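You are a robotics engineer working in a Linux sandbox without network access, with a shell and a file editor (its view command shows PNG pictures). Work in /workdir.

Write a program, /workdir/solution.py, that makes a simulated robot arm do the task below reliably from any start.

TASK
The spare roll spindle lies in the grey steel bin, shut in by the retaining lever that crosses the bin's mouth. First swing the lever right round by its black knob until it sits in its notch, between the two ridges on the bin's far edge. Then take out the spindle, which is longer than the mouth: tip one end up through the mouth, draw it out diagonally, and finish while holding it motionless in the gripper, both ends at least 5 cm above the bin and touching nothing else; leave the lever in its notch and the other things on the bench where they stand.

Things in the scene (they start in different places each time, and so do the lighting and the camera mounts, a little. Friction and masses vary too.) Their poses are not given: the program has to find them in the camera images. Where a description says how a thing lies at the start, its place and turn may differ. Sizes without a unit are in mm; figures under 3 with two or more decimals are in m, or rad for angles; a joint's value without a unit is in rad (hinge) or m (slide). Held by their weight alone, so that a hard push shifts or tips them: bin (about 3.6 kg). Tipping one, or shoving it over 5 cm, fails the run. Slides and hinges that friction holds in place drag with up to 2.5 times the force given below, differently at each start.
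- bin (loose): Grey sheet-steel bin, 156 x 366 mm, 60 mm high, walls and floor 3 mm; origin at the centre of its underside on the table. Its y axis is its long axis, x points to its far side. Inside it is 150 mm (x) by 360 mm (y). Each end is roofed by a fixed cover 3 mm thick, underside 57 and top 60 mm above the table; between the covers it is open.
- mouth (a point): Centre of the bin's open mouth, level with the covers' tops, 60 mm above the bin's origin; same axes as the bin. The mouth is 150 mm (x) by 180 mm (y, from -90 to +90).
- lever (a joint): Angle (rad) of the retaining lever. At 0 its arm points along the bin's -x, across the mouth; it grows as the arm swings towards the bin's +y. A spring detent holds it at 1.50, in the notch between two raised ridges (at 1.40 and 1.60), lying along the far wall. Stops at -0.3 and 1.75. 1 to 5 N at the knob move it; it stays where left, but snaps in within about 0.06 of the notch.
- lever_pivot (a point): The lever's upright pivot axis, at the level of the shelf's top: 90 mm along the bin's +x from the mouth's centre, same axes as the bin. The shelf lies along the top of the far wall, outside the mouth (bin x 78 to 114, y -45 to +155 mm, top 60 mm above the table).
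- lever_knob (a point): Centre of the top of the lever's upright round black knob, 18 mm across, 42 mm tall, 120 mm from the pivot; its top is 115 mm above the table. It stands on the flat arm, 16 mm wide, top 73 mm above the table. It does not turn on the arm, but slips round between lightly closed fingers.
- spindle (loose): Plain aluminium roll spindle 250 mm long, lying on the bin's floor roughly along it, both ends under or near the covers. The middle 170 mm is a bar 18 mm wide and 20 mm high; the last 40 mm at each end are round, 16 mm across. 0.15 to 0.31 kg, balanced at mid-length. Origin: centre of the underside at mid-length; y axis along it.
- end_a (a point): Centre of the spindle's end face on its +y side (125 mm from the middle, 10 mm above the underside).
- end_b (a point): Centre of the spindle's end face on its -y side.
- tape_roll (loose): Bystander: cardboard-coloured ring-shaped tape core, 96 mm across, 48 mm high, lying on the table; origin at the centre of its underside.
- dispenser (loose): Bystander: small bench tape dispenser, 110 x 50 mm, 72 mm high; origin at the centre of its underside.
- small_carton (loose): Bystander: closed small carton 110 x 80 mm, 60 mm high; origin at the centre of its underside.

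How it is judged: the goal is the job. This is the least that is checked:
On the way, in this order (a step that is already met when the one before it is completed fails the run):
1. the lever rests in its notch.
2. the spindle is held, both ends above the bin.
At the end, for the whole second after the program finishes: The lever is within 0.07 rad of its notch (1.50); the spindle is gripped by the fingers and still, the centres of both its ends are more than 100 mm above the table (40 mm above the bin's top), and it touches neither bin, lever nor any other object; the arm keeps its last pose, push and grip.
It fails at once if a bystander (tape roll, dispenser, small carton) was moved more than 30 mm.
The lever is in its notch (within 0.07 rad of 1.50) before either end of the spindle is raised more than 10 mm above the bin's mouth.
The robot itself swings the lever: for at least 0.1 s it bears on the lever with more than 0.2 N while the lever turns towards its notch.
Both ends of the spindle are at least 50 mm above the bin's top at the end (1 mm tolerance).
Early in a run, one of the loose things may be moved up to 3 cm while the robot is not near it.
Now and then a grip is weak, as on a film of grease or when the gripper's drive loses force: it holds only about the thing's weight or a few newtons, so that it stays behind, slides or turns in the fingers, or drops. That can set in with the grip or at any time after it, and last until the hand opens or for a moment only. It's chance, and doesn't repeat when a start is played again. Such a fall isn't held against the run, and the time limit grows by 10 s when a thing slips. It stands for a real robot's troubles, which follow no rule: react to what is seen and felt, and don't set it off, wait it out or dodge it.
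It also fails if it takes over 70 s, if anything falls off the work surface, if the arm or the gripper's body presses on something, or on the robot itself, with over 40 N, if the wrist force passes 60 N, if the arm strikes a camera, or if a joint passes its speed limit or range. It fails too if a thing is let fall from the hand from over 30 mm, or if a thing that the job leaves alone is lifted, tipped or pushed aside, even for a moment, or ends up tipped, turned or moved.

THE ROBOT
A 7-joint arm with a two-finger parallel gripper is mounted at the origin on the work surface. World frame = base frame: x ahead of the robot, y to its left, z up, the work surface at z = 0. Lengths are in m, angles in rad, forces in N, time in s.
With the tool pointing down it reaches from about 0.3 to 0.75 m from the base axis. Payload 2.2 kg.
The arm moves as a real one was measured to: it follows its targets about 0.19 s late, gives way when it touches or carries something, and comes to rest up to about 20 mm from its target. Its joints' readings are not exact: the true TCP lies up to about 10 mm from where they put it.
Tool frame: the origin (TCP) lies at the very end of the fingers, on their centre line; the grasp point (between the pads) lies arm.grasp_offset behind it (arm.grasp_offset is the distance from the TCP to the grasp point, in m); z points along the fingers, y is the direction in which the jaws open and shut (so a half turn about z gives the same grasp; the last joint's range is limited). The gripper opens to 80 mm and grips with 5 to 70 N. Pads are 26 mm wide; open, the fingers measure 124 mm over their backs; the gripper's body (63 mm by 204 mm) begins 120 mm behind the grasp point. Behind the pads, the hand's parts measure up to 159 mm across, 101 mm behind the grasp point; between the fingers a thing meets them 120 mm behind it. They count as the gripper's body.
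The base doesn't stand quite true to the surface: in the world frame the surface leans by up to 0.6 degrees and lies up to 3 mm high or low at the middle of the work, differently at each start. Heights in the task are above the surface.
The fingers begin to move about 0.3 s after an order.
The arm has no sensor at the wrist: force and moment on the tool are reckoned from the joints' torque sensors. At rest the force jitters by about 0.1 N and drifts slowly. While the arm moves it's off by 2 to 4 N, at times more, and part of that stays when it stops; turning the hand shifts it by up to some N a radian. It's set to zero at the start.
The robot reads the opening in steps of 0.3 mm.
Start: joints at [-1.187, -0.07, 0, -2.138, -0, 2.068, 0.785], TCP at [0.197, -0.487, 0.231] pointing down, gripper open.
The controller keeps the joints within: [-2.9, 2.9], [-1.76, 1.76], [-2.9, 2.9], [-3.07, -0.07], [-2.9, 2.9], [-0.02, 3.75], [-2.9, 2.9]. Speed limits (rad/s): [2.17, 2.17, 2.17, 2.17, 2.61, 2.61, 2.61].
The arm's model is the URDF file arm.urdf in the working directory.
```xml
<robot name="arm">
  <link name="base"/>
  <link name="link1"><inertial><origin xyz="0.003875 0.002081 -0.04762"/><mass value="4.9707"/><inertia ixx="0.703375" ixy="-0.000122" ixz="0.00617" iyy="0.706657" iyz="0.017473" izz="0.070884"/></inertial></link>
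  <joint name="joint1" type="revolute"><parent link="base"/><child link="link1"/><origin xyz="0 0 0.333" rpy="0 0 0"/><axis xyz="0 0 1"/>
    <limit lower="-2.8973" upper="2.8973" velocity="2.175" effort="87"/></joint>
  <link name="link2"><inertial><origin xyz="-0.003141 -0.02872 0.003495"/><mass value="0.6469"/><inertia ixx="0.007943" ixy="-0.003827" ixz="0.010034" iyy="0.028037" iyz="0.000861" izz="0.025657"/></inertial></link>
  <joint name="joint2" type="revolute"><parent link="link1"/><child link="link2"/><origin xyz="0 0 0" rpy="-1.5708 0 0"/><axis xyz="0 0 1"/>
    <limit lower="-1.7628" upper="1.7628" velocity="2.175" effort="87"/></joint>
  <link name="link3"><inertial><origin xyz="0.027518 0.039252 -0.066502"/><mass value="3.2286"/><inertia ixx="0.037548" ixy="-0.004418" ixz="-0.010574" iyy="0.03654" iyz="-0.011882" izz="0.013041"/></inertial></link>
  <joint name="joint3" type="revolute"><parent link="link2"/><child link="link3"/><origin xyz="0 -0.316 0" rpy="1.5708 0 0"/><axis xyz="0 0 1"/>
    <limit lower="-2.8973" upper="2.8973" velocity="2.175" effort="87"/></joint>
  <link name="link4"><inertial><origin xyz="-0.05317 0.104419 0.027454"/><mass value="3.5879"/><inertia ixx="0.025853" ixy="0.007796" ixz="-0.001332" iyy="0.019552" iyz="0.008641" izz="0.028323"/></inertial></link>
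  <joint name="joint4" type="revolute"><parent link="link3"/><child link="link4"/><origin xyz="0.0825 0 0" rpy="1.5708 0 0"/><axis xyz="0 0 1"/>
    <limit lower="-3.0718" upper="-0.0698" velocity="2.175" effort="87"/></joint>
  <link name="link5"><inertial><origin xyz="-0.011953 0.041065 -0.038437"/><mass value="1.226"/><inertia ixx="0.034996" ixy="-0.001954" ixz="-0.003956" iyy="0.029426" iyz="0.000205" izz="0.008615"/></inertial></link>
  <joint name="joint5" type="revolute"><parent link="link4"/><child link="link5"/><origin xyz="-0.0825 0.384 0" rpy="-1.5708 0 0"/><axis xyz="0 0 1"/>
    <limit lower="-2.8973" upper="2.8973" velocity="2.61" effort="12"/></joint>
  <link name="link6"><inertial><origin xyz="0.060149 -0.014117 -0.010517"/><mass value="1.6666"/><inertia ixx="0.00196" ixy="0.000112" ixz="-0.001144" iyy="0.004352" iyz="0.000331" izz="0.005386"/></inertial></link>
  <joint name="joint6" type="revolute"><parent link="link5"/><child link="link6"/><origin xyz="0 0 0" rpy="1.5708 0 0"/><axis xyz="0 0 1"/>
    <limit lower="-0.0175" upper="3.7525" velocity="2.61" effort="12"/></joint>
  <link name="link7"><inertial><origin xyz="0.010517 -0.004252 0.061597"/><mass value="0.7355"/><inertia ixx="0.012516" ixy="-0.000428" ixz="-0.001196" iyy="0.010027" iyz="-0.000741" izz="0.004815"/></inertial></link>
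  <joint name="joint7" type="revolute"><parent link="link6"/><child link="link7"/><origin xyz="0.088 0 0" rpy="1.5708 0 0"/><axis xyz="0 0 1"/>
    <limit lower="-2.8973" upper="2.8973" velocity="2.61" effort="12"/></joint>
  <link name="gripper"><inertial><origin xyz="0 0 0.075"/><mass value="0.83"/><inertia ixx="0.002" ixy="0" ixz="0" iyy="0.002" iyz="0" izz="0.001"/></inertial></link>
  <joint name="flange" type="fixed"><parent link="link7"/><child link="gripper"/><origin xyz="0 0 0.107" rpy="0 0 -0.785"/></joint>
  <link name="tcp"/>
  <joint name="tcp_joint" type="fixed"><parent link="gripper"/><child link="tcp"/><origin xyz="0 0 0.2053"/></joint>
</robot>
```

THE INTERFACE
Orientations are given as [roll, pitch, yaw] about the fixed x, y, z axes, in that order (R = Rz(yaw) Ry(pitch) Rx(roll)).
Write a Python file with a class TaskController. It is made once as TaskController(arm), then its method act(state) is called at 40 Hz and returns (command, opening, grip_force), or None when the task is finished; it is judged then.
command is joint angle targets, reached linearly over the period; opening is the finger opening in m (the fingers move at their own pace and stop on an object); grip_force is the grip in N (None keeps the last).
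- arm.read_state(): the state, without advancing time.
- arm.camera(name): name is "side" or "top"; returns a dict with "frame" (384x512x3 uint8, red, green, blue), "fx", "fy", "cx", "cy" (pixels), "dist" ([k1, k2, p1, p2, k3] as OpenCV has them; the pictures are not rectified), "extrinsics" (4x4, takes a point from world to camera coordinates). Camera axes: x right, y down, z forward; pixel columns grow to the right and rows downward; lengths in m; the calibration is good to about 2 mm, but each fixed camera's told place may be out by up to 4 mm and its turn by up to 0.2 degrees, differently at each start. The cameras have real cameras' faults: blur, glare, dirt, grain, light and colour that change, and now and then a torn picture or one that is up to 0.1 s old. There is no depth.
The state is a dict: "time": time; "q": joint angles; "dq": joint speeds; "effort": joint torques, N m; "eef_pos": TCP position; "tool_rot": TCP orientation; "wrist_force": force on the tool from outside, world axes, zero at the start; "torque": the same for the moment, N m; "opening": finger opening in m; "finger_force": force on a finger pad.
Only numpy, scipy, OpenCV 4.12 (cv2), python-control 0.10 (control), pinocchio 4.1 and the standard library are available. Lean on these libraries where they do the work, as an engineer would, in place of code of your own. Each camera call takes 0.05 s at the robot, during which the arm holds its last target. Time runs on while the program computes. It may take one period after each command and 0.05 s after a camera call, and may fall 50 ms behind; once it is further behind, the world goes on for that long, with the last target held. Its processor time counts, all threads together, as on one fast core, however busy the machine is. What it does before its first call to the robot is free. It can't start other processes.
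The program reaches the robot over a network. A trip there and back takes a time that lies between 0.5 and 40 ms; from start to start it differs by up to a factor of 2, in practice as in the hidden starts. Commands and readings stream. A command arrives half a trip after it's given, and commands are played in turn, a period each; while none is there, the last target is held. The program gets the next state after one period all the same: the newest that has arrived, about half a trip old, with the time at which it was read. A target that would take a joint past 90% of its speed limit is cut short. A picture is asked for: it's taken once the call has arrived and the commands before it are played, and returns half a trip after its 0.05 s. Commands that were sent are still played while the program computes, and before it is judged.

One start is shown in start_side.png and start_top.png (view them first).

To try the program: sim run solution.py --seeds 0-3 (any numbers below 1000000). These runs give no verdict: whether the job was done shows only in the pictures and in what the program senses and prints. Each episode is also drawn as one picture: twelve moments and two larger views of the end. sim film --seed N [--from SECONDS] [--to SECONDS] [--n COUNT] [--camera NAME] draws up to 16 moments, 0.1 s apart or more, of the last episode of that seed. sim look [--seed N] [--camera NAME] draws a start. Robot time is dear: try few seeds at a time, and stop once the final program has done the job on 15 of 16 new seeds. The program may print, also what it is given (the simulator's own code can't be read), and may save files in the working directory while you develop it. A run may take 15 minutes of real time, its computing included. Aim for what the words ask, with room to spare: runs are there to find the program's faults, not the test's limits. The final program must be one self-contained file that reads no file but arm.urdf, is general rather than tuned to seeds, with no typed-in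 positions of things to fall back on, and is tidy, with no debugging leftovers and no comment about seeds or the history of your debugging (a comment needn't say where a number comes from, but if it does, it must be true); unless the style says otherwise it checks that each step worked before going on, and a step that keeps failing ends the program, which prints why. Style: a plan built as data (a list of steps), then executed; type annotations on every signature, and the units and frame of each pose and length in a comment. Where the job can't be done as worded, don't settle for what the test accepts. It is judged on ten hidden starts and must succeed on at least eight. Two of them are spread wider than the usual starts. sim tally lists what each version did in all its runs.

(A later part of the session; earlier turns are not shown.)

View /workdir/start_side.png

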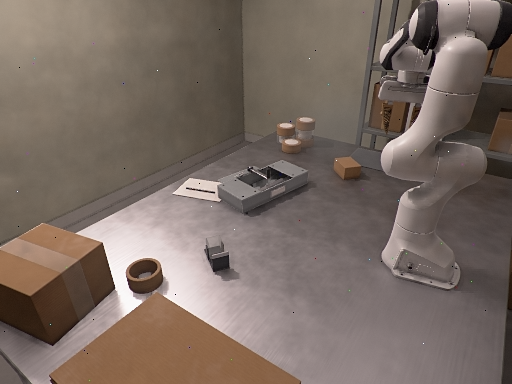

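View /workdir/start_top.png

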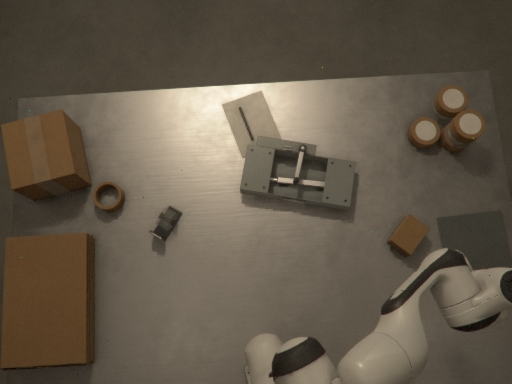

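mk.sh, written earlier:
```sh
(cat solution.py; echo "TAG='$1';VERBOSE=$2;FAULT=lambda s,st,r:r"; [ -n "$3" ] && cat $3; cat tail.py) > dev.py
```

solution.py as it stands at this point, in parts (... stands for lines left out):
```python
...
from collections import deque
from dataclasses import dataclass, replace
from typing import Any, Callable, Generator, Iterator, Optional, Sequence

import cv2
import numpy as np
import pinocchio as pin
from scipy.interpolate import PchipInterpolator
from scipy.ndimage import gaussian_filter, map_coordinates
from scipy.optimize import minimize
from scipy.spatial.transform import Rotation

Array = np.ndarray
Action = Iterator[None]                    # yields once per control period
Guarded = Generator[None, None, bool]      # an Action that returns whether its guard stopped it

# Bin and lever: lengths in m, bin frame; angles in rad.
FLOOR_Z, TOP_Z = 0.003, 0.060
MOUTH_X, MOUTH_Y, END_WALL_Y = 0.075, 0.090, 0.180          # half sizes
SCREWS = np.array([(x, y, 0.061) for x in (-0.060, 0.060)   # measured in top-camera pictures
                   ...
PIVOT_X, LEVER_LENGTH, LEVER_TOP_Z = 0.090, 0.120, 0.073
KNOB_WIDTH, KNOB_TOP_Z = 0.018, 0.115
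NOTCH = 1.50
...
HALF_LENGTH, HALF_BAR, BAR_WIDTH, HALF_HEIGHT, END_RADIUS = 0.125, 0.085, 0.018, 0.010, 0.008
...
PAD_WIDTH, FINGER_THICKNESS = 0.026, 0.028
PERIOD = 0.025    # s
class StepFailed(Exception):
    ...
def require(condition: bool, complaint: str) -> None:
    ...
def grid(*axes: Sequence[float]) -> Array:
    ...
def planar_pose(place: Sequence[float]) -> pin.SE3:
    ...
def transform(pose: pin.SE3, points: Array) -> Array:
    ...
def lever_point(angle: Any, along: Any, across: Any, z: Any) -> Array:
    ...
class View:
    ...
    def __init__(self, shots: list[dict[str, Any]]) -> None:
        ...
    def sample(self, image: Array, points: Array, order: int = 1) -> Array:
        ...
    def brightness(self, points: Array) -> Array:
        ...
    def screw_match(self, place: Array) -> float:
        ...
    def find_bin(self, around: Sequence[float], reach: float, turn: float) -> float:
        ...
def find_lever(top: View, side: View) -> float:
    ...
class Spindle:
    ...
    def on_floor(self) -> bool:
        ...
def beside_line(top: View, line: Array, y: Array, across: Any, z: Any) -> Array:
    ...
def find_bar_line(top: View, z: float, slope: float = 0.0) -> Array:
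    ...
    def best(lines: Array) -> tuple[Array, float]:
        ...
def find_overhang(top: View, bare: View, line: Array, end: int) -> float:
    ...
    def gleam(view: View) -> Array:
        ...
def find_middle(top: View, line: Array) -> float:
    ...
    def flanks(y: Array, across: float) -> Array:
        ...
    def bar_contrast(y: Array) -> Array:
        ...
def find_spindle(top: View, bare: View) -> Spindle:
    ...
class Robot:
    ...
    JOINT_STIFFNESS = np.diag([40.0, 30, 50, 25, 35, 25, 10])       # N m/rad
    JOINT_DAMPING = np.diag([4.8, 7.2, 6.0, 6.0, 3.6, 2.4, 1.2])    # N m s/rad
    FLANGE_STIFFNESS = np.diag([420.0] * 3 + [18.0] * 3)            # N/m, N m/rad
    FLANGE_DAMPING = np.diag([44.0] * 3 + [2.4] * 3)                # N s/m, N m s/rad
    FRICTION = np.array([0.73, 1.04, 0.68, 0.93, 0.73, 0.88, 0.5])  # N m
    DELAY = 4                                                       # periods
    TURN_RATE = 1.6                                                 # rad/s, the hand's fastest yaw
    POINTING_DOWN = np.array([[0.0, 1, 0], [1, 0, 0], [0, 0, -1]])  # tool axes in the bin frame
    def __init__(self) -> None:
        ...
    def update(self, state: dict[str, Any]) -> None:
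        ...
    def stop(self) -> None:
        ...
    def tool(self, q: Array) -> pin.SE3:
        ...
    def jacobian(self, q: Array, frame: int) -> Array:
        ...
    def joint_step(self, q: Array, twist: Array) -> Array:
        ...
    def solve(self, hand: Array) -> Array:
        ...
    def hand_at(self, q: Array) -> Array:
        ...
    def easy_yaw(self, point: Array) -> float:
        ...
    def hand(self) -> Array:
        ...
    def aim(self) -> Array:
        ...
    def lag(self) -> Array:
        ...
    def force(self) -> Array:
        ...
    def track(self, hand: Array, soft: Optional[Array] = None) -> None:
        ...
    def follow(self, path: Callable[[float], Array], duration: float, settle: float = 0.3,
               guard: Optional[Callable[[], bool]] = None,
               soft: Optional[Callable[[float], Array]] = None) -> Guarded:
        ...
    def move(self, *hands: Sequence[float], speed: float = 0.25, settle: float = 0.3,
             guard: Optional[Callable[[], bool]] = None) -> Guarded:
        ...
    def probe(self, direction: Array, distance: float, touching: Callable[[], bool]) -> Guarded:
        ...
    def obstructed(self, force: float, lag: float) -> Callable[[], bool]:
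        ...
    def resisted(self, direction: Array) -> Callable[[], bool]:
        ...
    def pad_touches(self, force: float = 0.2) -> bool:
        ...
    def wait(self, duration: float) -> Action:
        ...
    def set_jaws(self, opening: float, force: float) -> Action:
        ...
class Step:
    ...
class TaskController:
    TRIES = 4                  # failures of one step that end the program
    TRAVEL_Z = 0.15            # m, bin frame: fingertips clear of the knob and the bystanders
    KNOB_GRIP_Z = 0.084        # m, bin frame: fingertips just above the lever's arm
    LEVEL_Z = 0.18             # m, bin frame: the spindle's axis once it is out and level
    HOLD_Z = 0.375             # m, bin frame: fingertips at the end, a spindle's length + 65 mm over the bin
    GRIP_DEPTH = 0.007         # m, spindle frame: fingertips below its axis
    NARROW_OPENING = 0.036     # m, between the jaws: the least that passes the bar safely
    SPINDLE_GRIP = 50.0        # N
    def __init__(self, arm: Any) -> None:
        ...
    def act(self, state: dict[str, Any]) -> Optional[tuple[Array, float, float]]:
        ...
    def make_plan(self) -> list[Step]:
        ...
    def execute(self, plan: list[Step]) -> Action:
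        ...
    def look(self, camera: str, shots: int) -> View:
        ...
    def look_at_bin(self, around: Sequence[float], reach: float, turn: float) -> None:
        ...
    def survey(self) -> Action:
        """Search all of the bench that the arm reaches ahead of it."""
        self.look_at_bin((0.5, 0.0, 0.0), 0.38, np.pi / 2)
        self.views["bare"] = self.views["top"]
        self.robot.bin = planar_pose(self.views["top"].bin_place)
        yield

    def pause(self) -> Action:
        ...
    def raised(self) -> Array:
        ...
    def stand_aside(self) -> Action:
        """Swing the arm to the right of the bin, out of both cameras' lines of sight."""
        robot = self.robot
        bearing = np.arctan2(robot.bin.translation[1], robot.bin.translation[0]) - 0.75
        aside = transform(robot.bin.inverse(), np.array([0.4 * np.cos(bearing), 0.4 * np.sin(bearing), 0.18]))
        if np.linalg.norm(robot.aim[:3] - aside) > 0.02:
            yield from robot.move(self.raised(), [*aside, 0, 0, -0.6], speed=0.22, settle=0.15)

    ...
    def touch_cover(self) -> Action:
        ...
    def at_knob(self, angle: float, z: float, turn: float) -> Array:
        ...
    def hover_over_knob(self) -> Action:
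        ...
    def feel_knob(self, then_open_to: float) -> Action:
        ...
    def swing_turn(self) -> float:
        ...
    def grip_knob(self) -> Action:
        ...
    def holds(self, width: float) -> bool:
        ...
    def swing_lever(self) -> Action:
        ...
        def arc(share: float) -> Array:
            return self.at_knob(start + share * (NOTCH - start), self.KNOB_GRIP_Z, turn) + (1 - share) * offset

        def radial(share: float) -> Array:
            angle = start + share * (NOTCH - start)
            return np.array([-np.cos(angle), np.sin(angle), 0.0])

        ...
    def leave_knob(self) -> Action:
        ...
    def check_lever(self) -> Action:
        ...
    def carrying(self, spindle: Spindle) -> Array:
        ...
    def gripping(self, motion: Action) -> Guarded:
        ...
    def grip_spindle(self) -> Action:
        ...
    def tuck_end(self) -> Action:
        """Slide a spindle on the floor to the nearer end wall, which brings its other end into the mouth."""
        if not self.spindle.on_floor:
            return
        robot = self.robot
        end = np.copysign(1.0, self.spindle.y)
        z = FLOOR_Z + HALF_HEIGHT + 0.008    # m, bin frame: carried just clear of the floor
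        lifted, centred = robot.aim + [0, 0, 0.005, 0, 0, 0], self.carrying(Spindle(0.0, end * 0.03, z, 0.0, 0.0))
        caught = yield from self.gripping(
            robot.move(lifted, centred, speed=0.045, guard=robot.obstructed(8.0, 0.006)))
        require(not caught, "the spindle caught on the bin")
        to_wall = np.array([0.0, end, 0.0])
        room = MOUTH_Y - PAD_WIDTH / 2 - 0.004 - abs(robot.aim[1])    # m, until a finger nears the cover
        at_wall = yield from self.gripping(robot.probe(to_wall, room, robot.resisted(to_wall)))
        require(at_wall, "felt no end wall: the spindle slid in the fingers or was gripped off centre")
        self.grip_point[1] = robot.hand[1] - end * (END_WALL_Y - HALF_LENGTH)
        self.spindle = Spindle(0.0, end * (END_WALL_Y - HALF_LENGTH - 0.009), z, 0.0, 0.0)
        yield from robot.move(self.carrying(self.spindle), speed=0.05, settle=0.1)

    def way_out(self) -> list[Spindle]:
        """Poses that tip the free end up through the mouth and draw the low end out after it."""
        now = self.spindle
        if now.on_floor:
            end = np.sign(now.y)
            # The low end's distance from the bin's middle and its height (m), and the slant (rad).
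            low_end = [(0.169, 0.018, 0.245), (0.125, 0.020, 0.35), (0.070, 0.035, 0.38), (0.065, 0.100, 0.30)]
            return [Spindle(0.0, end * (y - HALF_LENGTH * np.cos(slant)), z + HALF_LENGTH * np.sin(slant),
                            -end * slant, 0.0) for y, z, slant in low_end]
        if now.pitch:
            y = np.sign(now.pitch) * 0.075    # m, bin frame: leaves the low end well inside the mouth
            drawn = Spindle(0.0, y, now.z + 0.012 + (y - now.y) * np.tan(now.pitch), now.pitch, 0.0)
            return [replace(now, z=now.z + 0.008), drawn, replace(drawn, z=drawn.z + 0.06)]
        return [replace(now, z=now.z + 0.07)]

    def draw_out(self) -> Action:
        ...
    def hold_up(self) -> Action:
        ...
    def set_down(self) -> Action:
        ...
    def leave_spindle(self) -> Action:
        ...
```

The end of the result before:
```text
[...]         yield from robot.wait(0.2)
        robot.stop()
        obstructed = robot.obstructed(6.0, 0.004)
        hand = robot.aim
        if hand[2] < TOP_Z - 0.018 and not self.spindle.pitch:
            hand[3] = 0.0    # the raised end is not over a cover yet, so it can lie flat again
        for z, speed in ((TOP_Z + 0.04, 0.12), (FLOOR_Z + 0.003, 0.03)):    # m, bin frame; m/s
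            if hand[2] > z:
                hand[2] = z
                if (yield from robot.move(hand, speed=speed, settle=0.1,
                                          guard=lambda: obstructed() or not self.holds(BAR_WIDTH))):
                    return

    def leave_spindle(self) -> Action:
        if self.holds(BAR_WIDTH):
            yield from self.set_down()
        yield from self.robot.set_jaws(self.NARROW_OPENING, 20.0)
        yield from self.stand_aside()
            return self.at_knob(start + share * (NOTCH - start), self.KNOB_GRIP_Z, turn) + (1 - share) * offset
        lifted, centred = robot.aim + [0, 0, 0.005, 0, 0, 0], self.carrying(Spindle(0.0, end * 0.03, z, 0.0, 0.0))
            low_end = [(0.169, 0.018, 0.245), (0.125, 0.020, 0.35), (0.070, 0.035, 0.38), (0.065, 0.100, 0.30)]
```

```bash
cd /workdir; python - <<'E'
s=open('solution.py').read()
def R(a,b):
    global s
    assert s.count(a)==1,a
    s=s.replace(a,b)
R("from scipy.spatial.transform import Rotation\n","")
R('''            return self.at_knob(start + share * (NOTCH - start), self.KNOB_GRIP_Z''','''            angle = start + share * (NOTCH - start)
            return self.at_knob(angle, self.KNOB_GRIP_Z''')
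R('''        lifted, centred = robot.aim + [0, 0, 0.005, 0, 0, 0], self''','''        lifted = robot.aim + [0, 0, 0.005, 0, 0, 0]
        centred = self''')
R('''(0.125, 0.020, 0.35), (0.070''','''(0.125, 0.020, 0.35),
                       (0.070''')
R("its height (m), and the slant","its height (m, bin frame); the slant")
R('''        aside = transform(robot.bin.inverse(), np.array([0.4 * np.cos(bearing), 0.4 * np.sin(bearing), 0.18]))
''','''        spot = np.array([0.4 * np.cos(bearing), 0.4 * np.sin(bearing), 0.18])    # m, world frame
        aside = transform(robot.bin.inverse(), spot)                             # m, bin frame
''')
R('''        self.look_at_bin((0.5, 0.0, 0.0), 0.38, np.pi / 2)
''','''        self.look_at_bin((0.5, 0.0, 0.0), 0.38, np.pi / 2)    # world x 0.12 to 0.88 m, y +-0.38 m, any yaw
''')
R('"""Search all of the bench that the arm reaches ahead of it."""','"""Search the bench ahead of the arm."""')
open('solution.py','w').write(s)
import ast
for n in ast.walk(ast.parse(s)):
    if isinstance(n,ast.FunctionDef):
        assert n.returns is not None and all(a.annotation or a.arg=='self' for a in n.args.args),n.name
E
sim run solution.py --seeds 100-107 | grep -v printed
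```

```text
seed 100: ran (37.64 s)
  peaks (forces smoothed over 0.04 s; joint_speed as a share of its limit): {'wrist_N': 7.15, 'joint_speed': 0.61}
    Done: the lever is in its notch and the spindle is held above the bin.
seed 101: ran (41.93 s)
  peaks (forces smoothed over 0.04 s; joint_speed as a share of its limit): {'wrist_N': 5.7, 'joint_speed': 0.61}
    Done: the lever is in its notch and the spindle is held above the bin.
seed 102: ran (39.19 s)
  peaks (forces smoothed over 0.04 s; joint_speed as a share of its limit): {'wrist_N': 6.35, 'joint_speed': 0.61}
    Done: the lever is in its notch and the spindle is held above the bin.
seed 103: ran (37.34 s, 0.05 s of it while the program computed)
  peaks (forces smoothed over 0.04 s; joint_speed as a share of its limit): {'wrist_N': 8.76, 'joint_speed': 0.61}
    Done: the lever is in its notch and the spindle is held above the bin.
seed 104: ran (38.46 s)
  peaks (forces smoothed over 0.04 s; joint_speed as a share of its limit): {'wrist_N': 8.04, 'joint_speed': 0.61}
    Done: the lever is in its notch and the spindle is held above the bin.
seed 105: ran (38.23 s, 0.07 s of it while the program computed)
  peaks (forces smoothed over 0.04 s; joint_speed as a share of its limit): {'wrist_N': 6.01, 'joint_speed': 0.61}
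    Done: the lever is in its notch and the spindle is held above the bin.
seed 106: ran (42.38 s, 0.05 s of it while the program computed)
  peaks (forces smoothed over 0.04 s; joint_speed as a share of its limit): {'wrist_N': 4.89, 'joint_speed': 0.61}
    Done: the lever is in its notch and the spindle is held above the bin.
seed 107: ran (39.7 s, 0.07 s of it while the program computed)
  peaks (forces smoothed over 0.04 s; joint_speed as a share of its limit): {'wrist_N': 5.2, 'joint_speed': 0.61}
    Done: the lever is in its notch and the spindle is held above the bin.
seed 100 drawn, picture: /workdir/pics/film_51_100.png
seed 101 drawn, picture: /workdir/pics/film_51_101.png
seed 102 drawn, picture: /workdir/pics/film_51_102.png
seed 103 drawn, picture: /workdir/pics/film_51_103.png
seed 104 drawn, picture: /workdir/pics/film_51_104.png
seed 105 drawn, picture: /workdir/pics/film_51_105.png
seed 106 drawn, picture: /workdir/pics/film_51_106.png
seed 107 drawn, picture: /workdir/pics/film_51_107.png
8 run
```

```bash
cd /workdir; sim run solution.py --seeds 108-115 | grep -v -e printed -e drawn; python - <<'E'
import cv2,glob,numpy as np
o=[];p=[]
for n in range(100,116):
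    im=cv2.imread(glob.glob(f'pics/film_*_{n}.png')[0]);e=im[675:,600:]
    c=cv2.resize(e[70:350,140:460],None,fx=1.5,fy=1.5,interpolation=cv2.INTER_CUBIC);c=cv2.normalize(c,None,0,255,cv2.NORM_MINMAX);cv2.putText(c,str(n),(5,20),0,.7,(0,255,255));o.append(c)
    p.append(np.hstack([im[50:225,20:260],cv2.resize(e,(300,225),interpolation=cv2.INTER_AREA)[50:,20:260]]))
for f,l in(('a',o),('b',p)):cv2.imwrite(f'pics/{f}.png',np.vstack([np.hstack(l[i:i+4]) for i in range(0,16,4)]))
E
sim tally
```

View /workdir/pics/a.png

View /workdir/pics/b.png

```text
seed 108: ran (39.09 s, 0.14 s of it while the program computed)
  peaks (forces smoothed over 0.04 s; joint_speed as a share of its limit): {'wrist_N': 7.26, 'joint_speed': 0.61}
    Done: the lever is in its notch and the spindle is held above the bin.
seed 109: ran (38.83 s, 0.08 s of it while the program computed)
  peaks (forces smoothed over 0.04 s; joint_speed as a share of its limit): {'wrist_N': 9.0, 'joint_speed': 0.61}
    Done: the lever is in its notch and the spindle is held above the bin.
seed 110: ran (42.2 s, 0.13 s of it while the program computed)
  peaks (forces smoothed over 0.04 s; joint_speed as a share of its limit): {'wrist_N': 5.97, 'joint_speed': 0.61}
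    Done: the lever is in its notch and the spindle is held above the bin.
seed 111: ran (38.49 s)
  peaks (forces smoothed over 0.04 s; joint_speed as a share of its limit): {'wrist_N': 7.71, 'joint_speed': 0.61}
    Done: the lever is in its notch and the spindle is held above the bin.
seed 112: ran (38.71 s, 0.05 s of it while the program computed)
  peaks (forces smoothed over 0.04 s; joint_speed as a share of its limit): {'wrist_N': 8.89, 'joint_speed': 0.61}
    Done: the lever is in its notch and the spindle is held above the bin.
seed 113: ran (43.26 s)
  peaks (forces smoothed over 0.04 s; joint_speed as a share of its limit): {'wrist_N': 6.07, 'joint_speed': 0.61}
    Done: the lever is in its notch and the spindle is held above the bin.
seed 114: ran (38.36 s, 0.05 s of it while the program computed)
  peaks (forces smoothed over 0.04 s; joint_speed as a share of its limit): {'wrist_N': 6.95, 'joint_speed': 0.61}
    Done: the lever is in its notch and the spindle is held above the bin.
seed 115: ran (65.87 s, 0.05 s of it while the program computed)
  peaks (forces smoothed over 0.04 s; joint_speed as a share of its limit): {'wrist_N': 6.12, 'joint_speed': 0.61}
    34.2 s: 'draw it out' failed: the grip gave way
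    44.6 s: 'tuck one end' failed: the grip gave way
    Done: the lever is in its notch and the spindle is held above the bin.
8 run
version 1, probe.py: 12 runs, on seeds 0-11; peak wrist force 0 N, highest fall 0 mm, largest shift of a thing to be left alone 0 mm
version 2, probe2.py: 1 runs, on seeds 0; peak wrist force 15 N, highest fall 0 mm, largest shift of a thing to be left alone 0 mm
version 3, dev.py: 2 runs, on seeds 0-1; peak wrist force 10 N, highest fall 0 mm, largest shift of a thing to be left alone 0 mm
version 4, dev.py: 8 runs, on seeds 2-9; peak wrist force 9 N, highest fall 69 mm, largest shift of a thing to be left alone 0 mm
version 5, dev.py: 12 runs, on seeds 10-21; peak wrist force 9 N, highest fall 0 mm, largest shift of a thing to be left alone 0 mm
version 6, dev.py: 8 runs, on seeds 10,12-13,15-19; peak wrist force 10 N, highest fall 274 mm, largest shift of a thing to be left alone 0 mm
version 7, solution.py as it stands: 16 runs, on seeds 100-115; peak wrist force 9 N, highest fall 0 mm, largest shift of a thing to be left alone 0 mm
```

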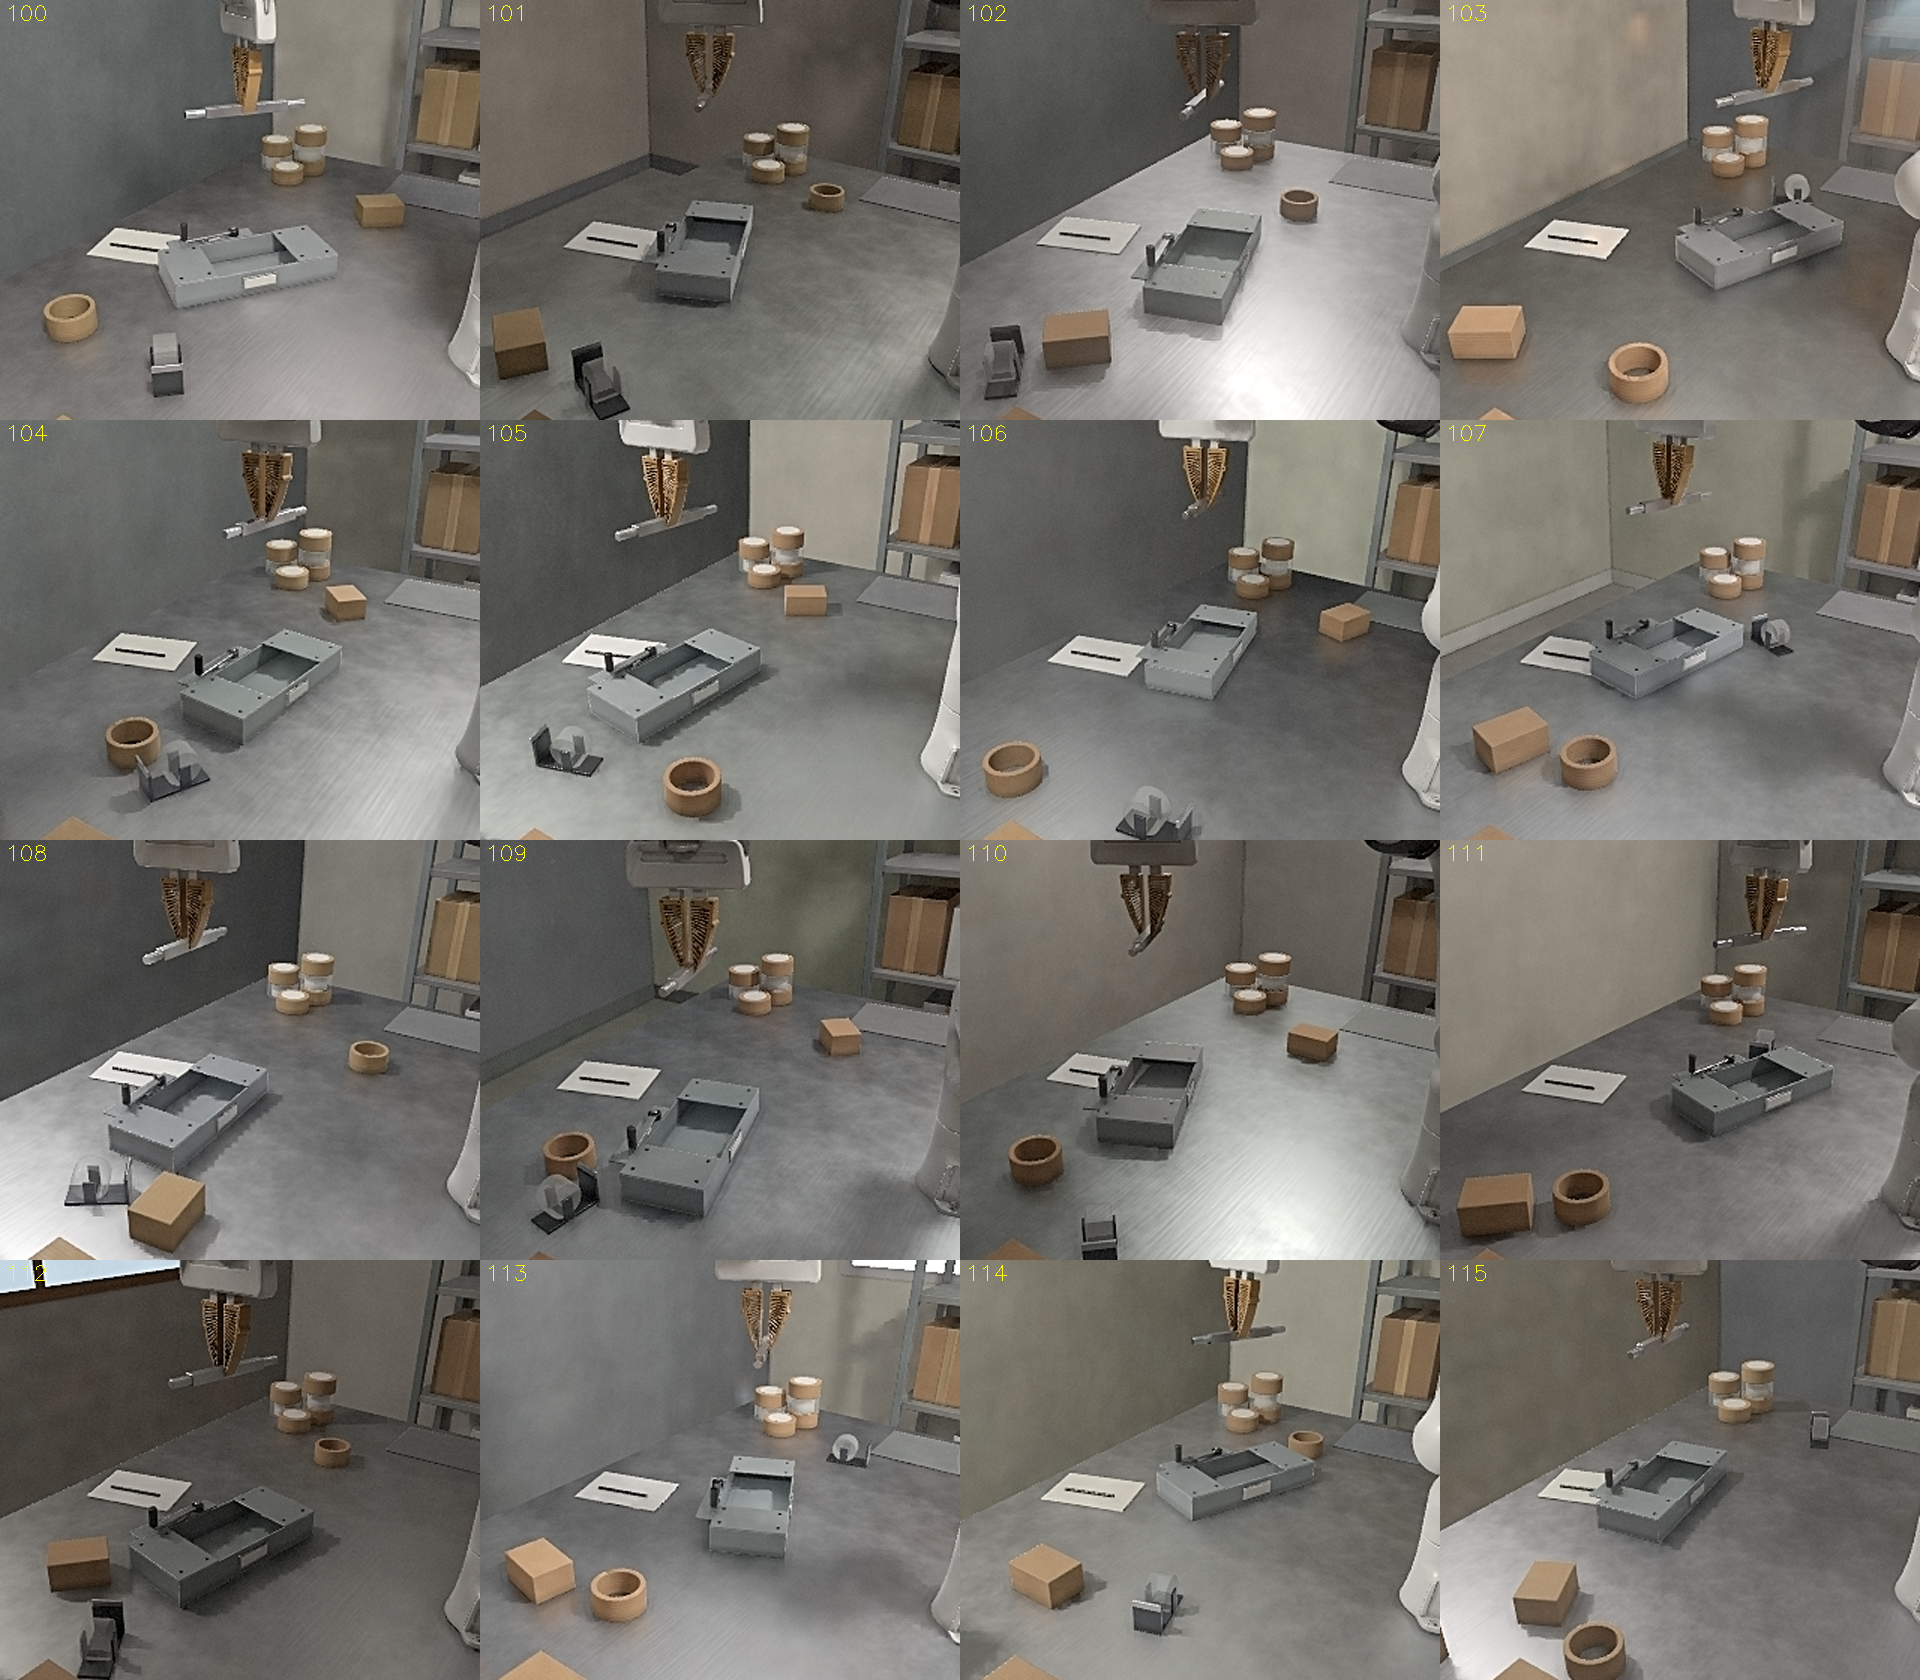

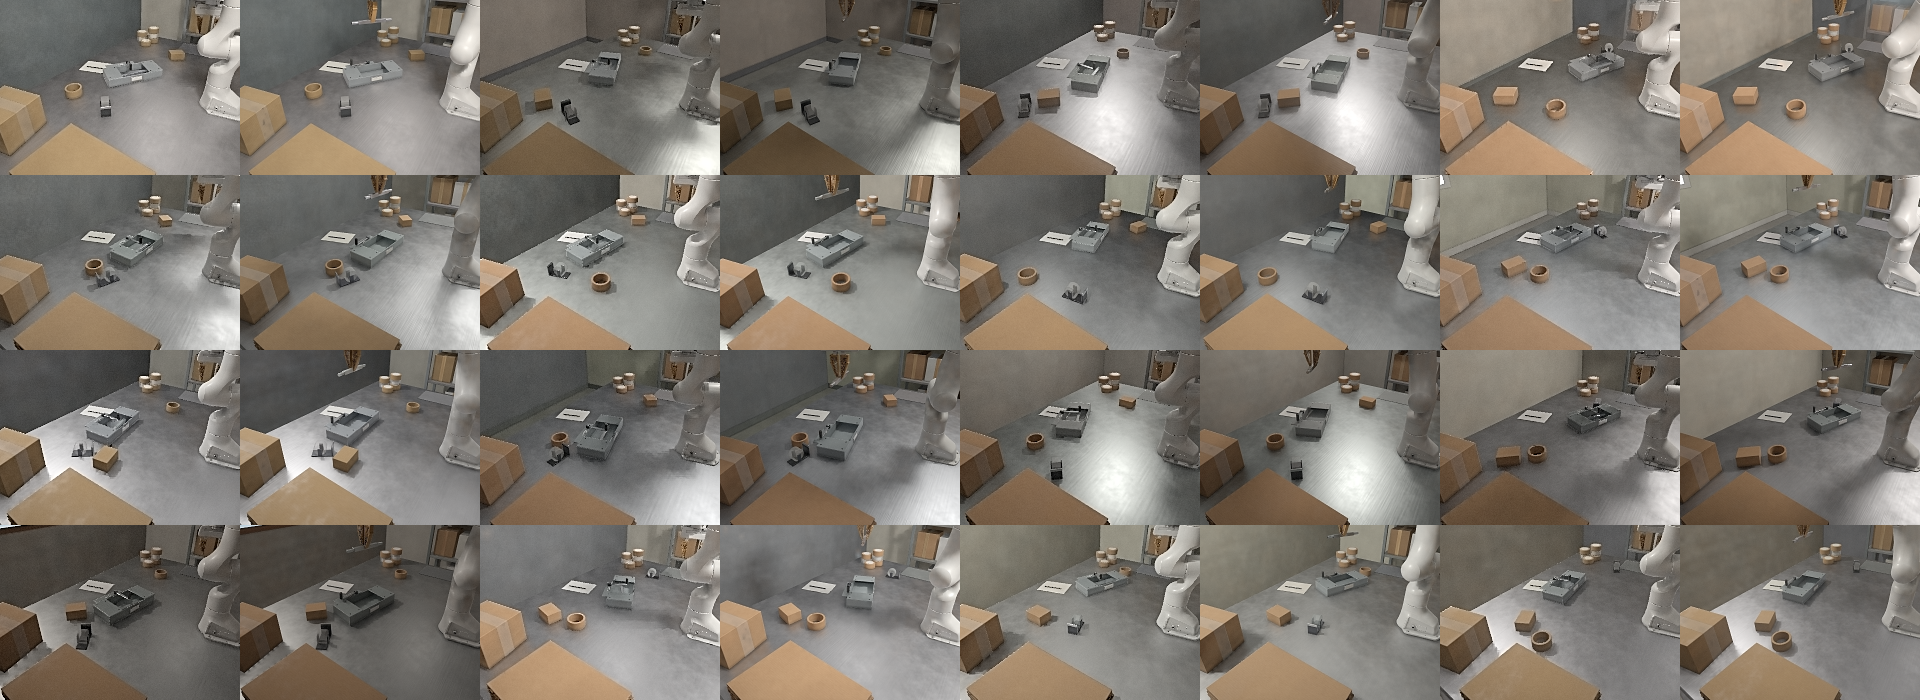

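```bash
cd /workdir; mkdir -p scratch; for f in *.py mk.sh data; do [ $f != solution.py ] && mv $f scratch/; done; rm -rf __pycache__; ls; grep -n -i -e seed -e pickle -e 'open(' solution.py; wc -l solution.py
```

```text
arm.urdf
pics
scratch
solution.py
start_side.png
start_top.png
766 solution.py
```

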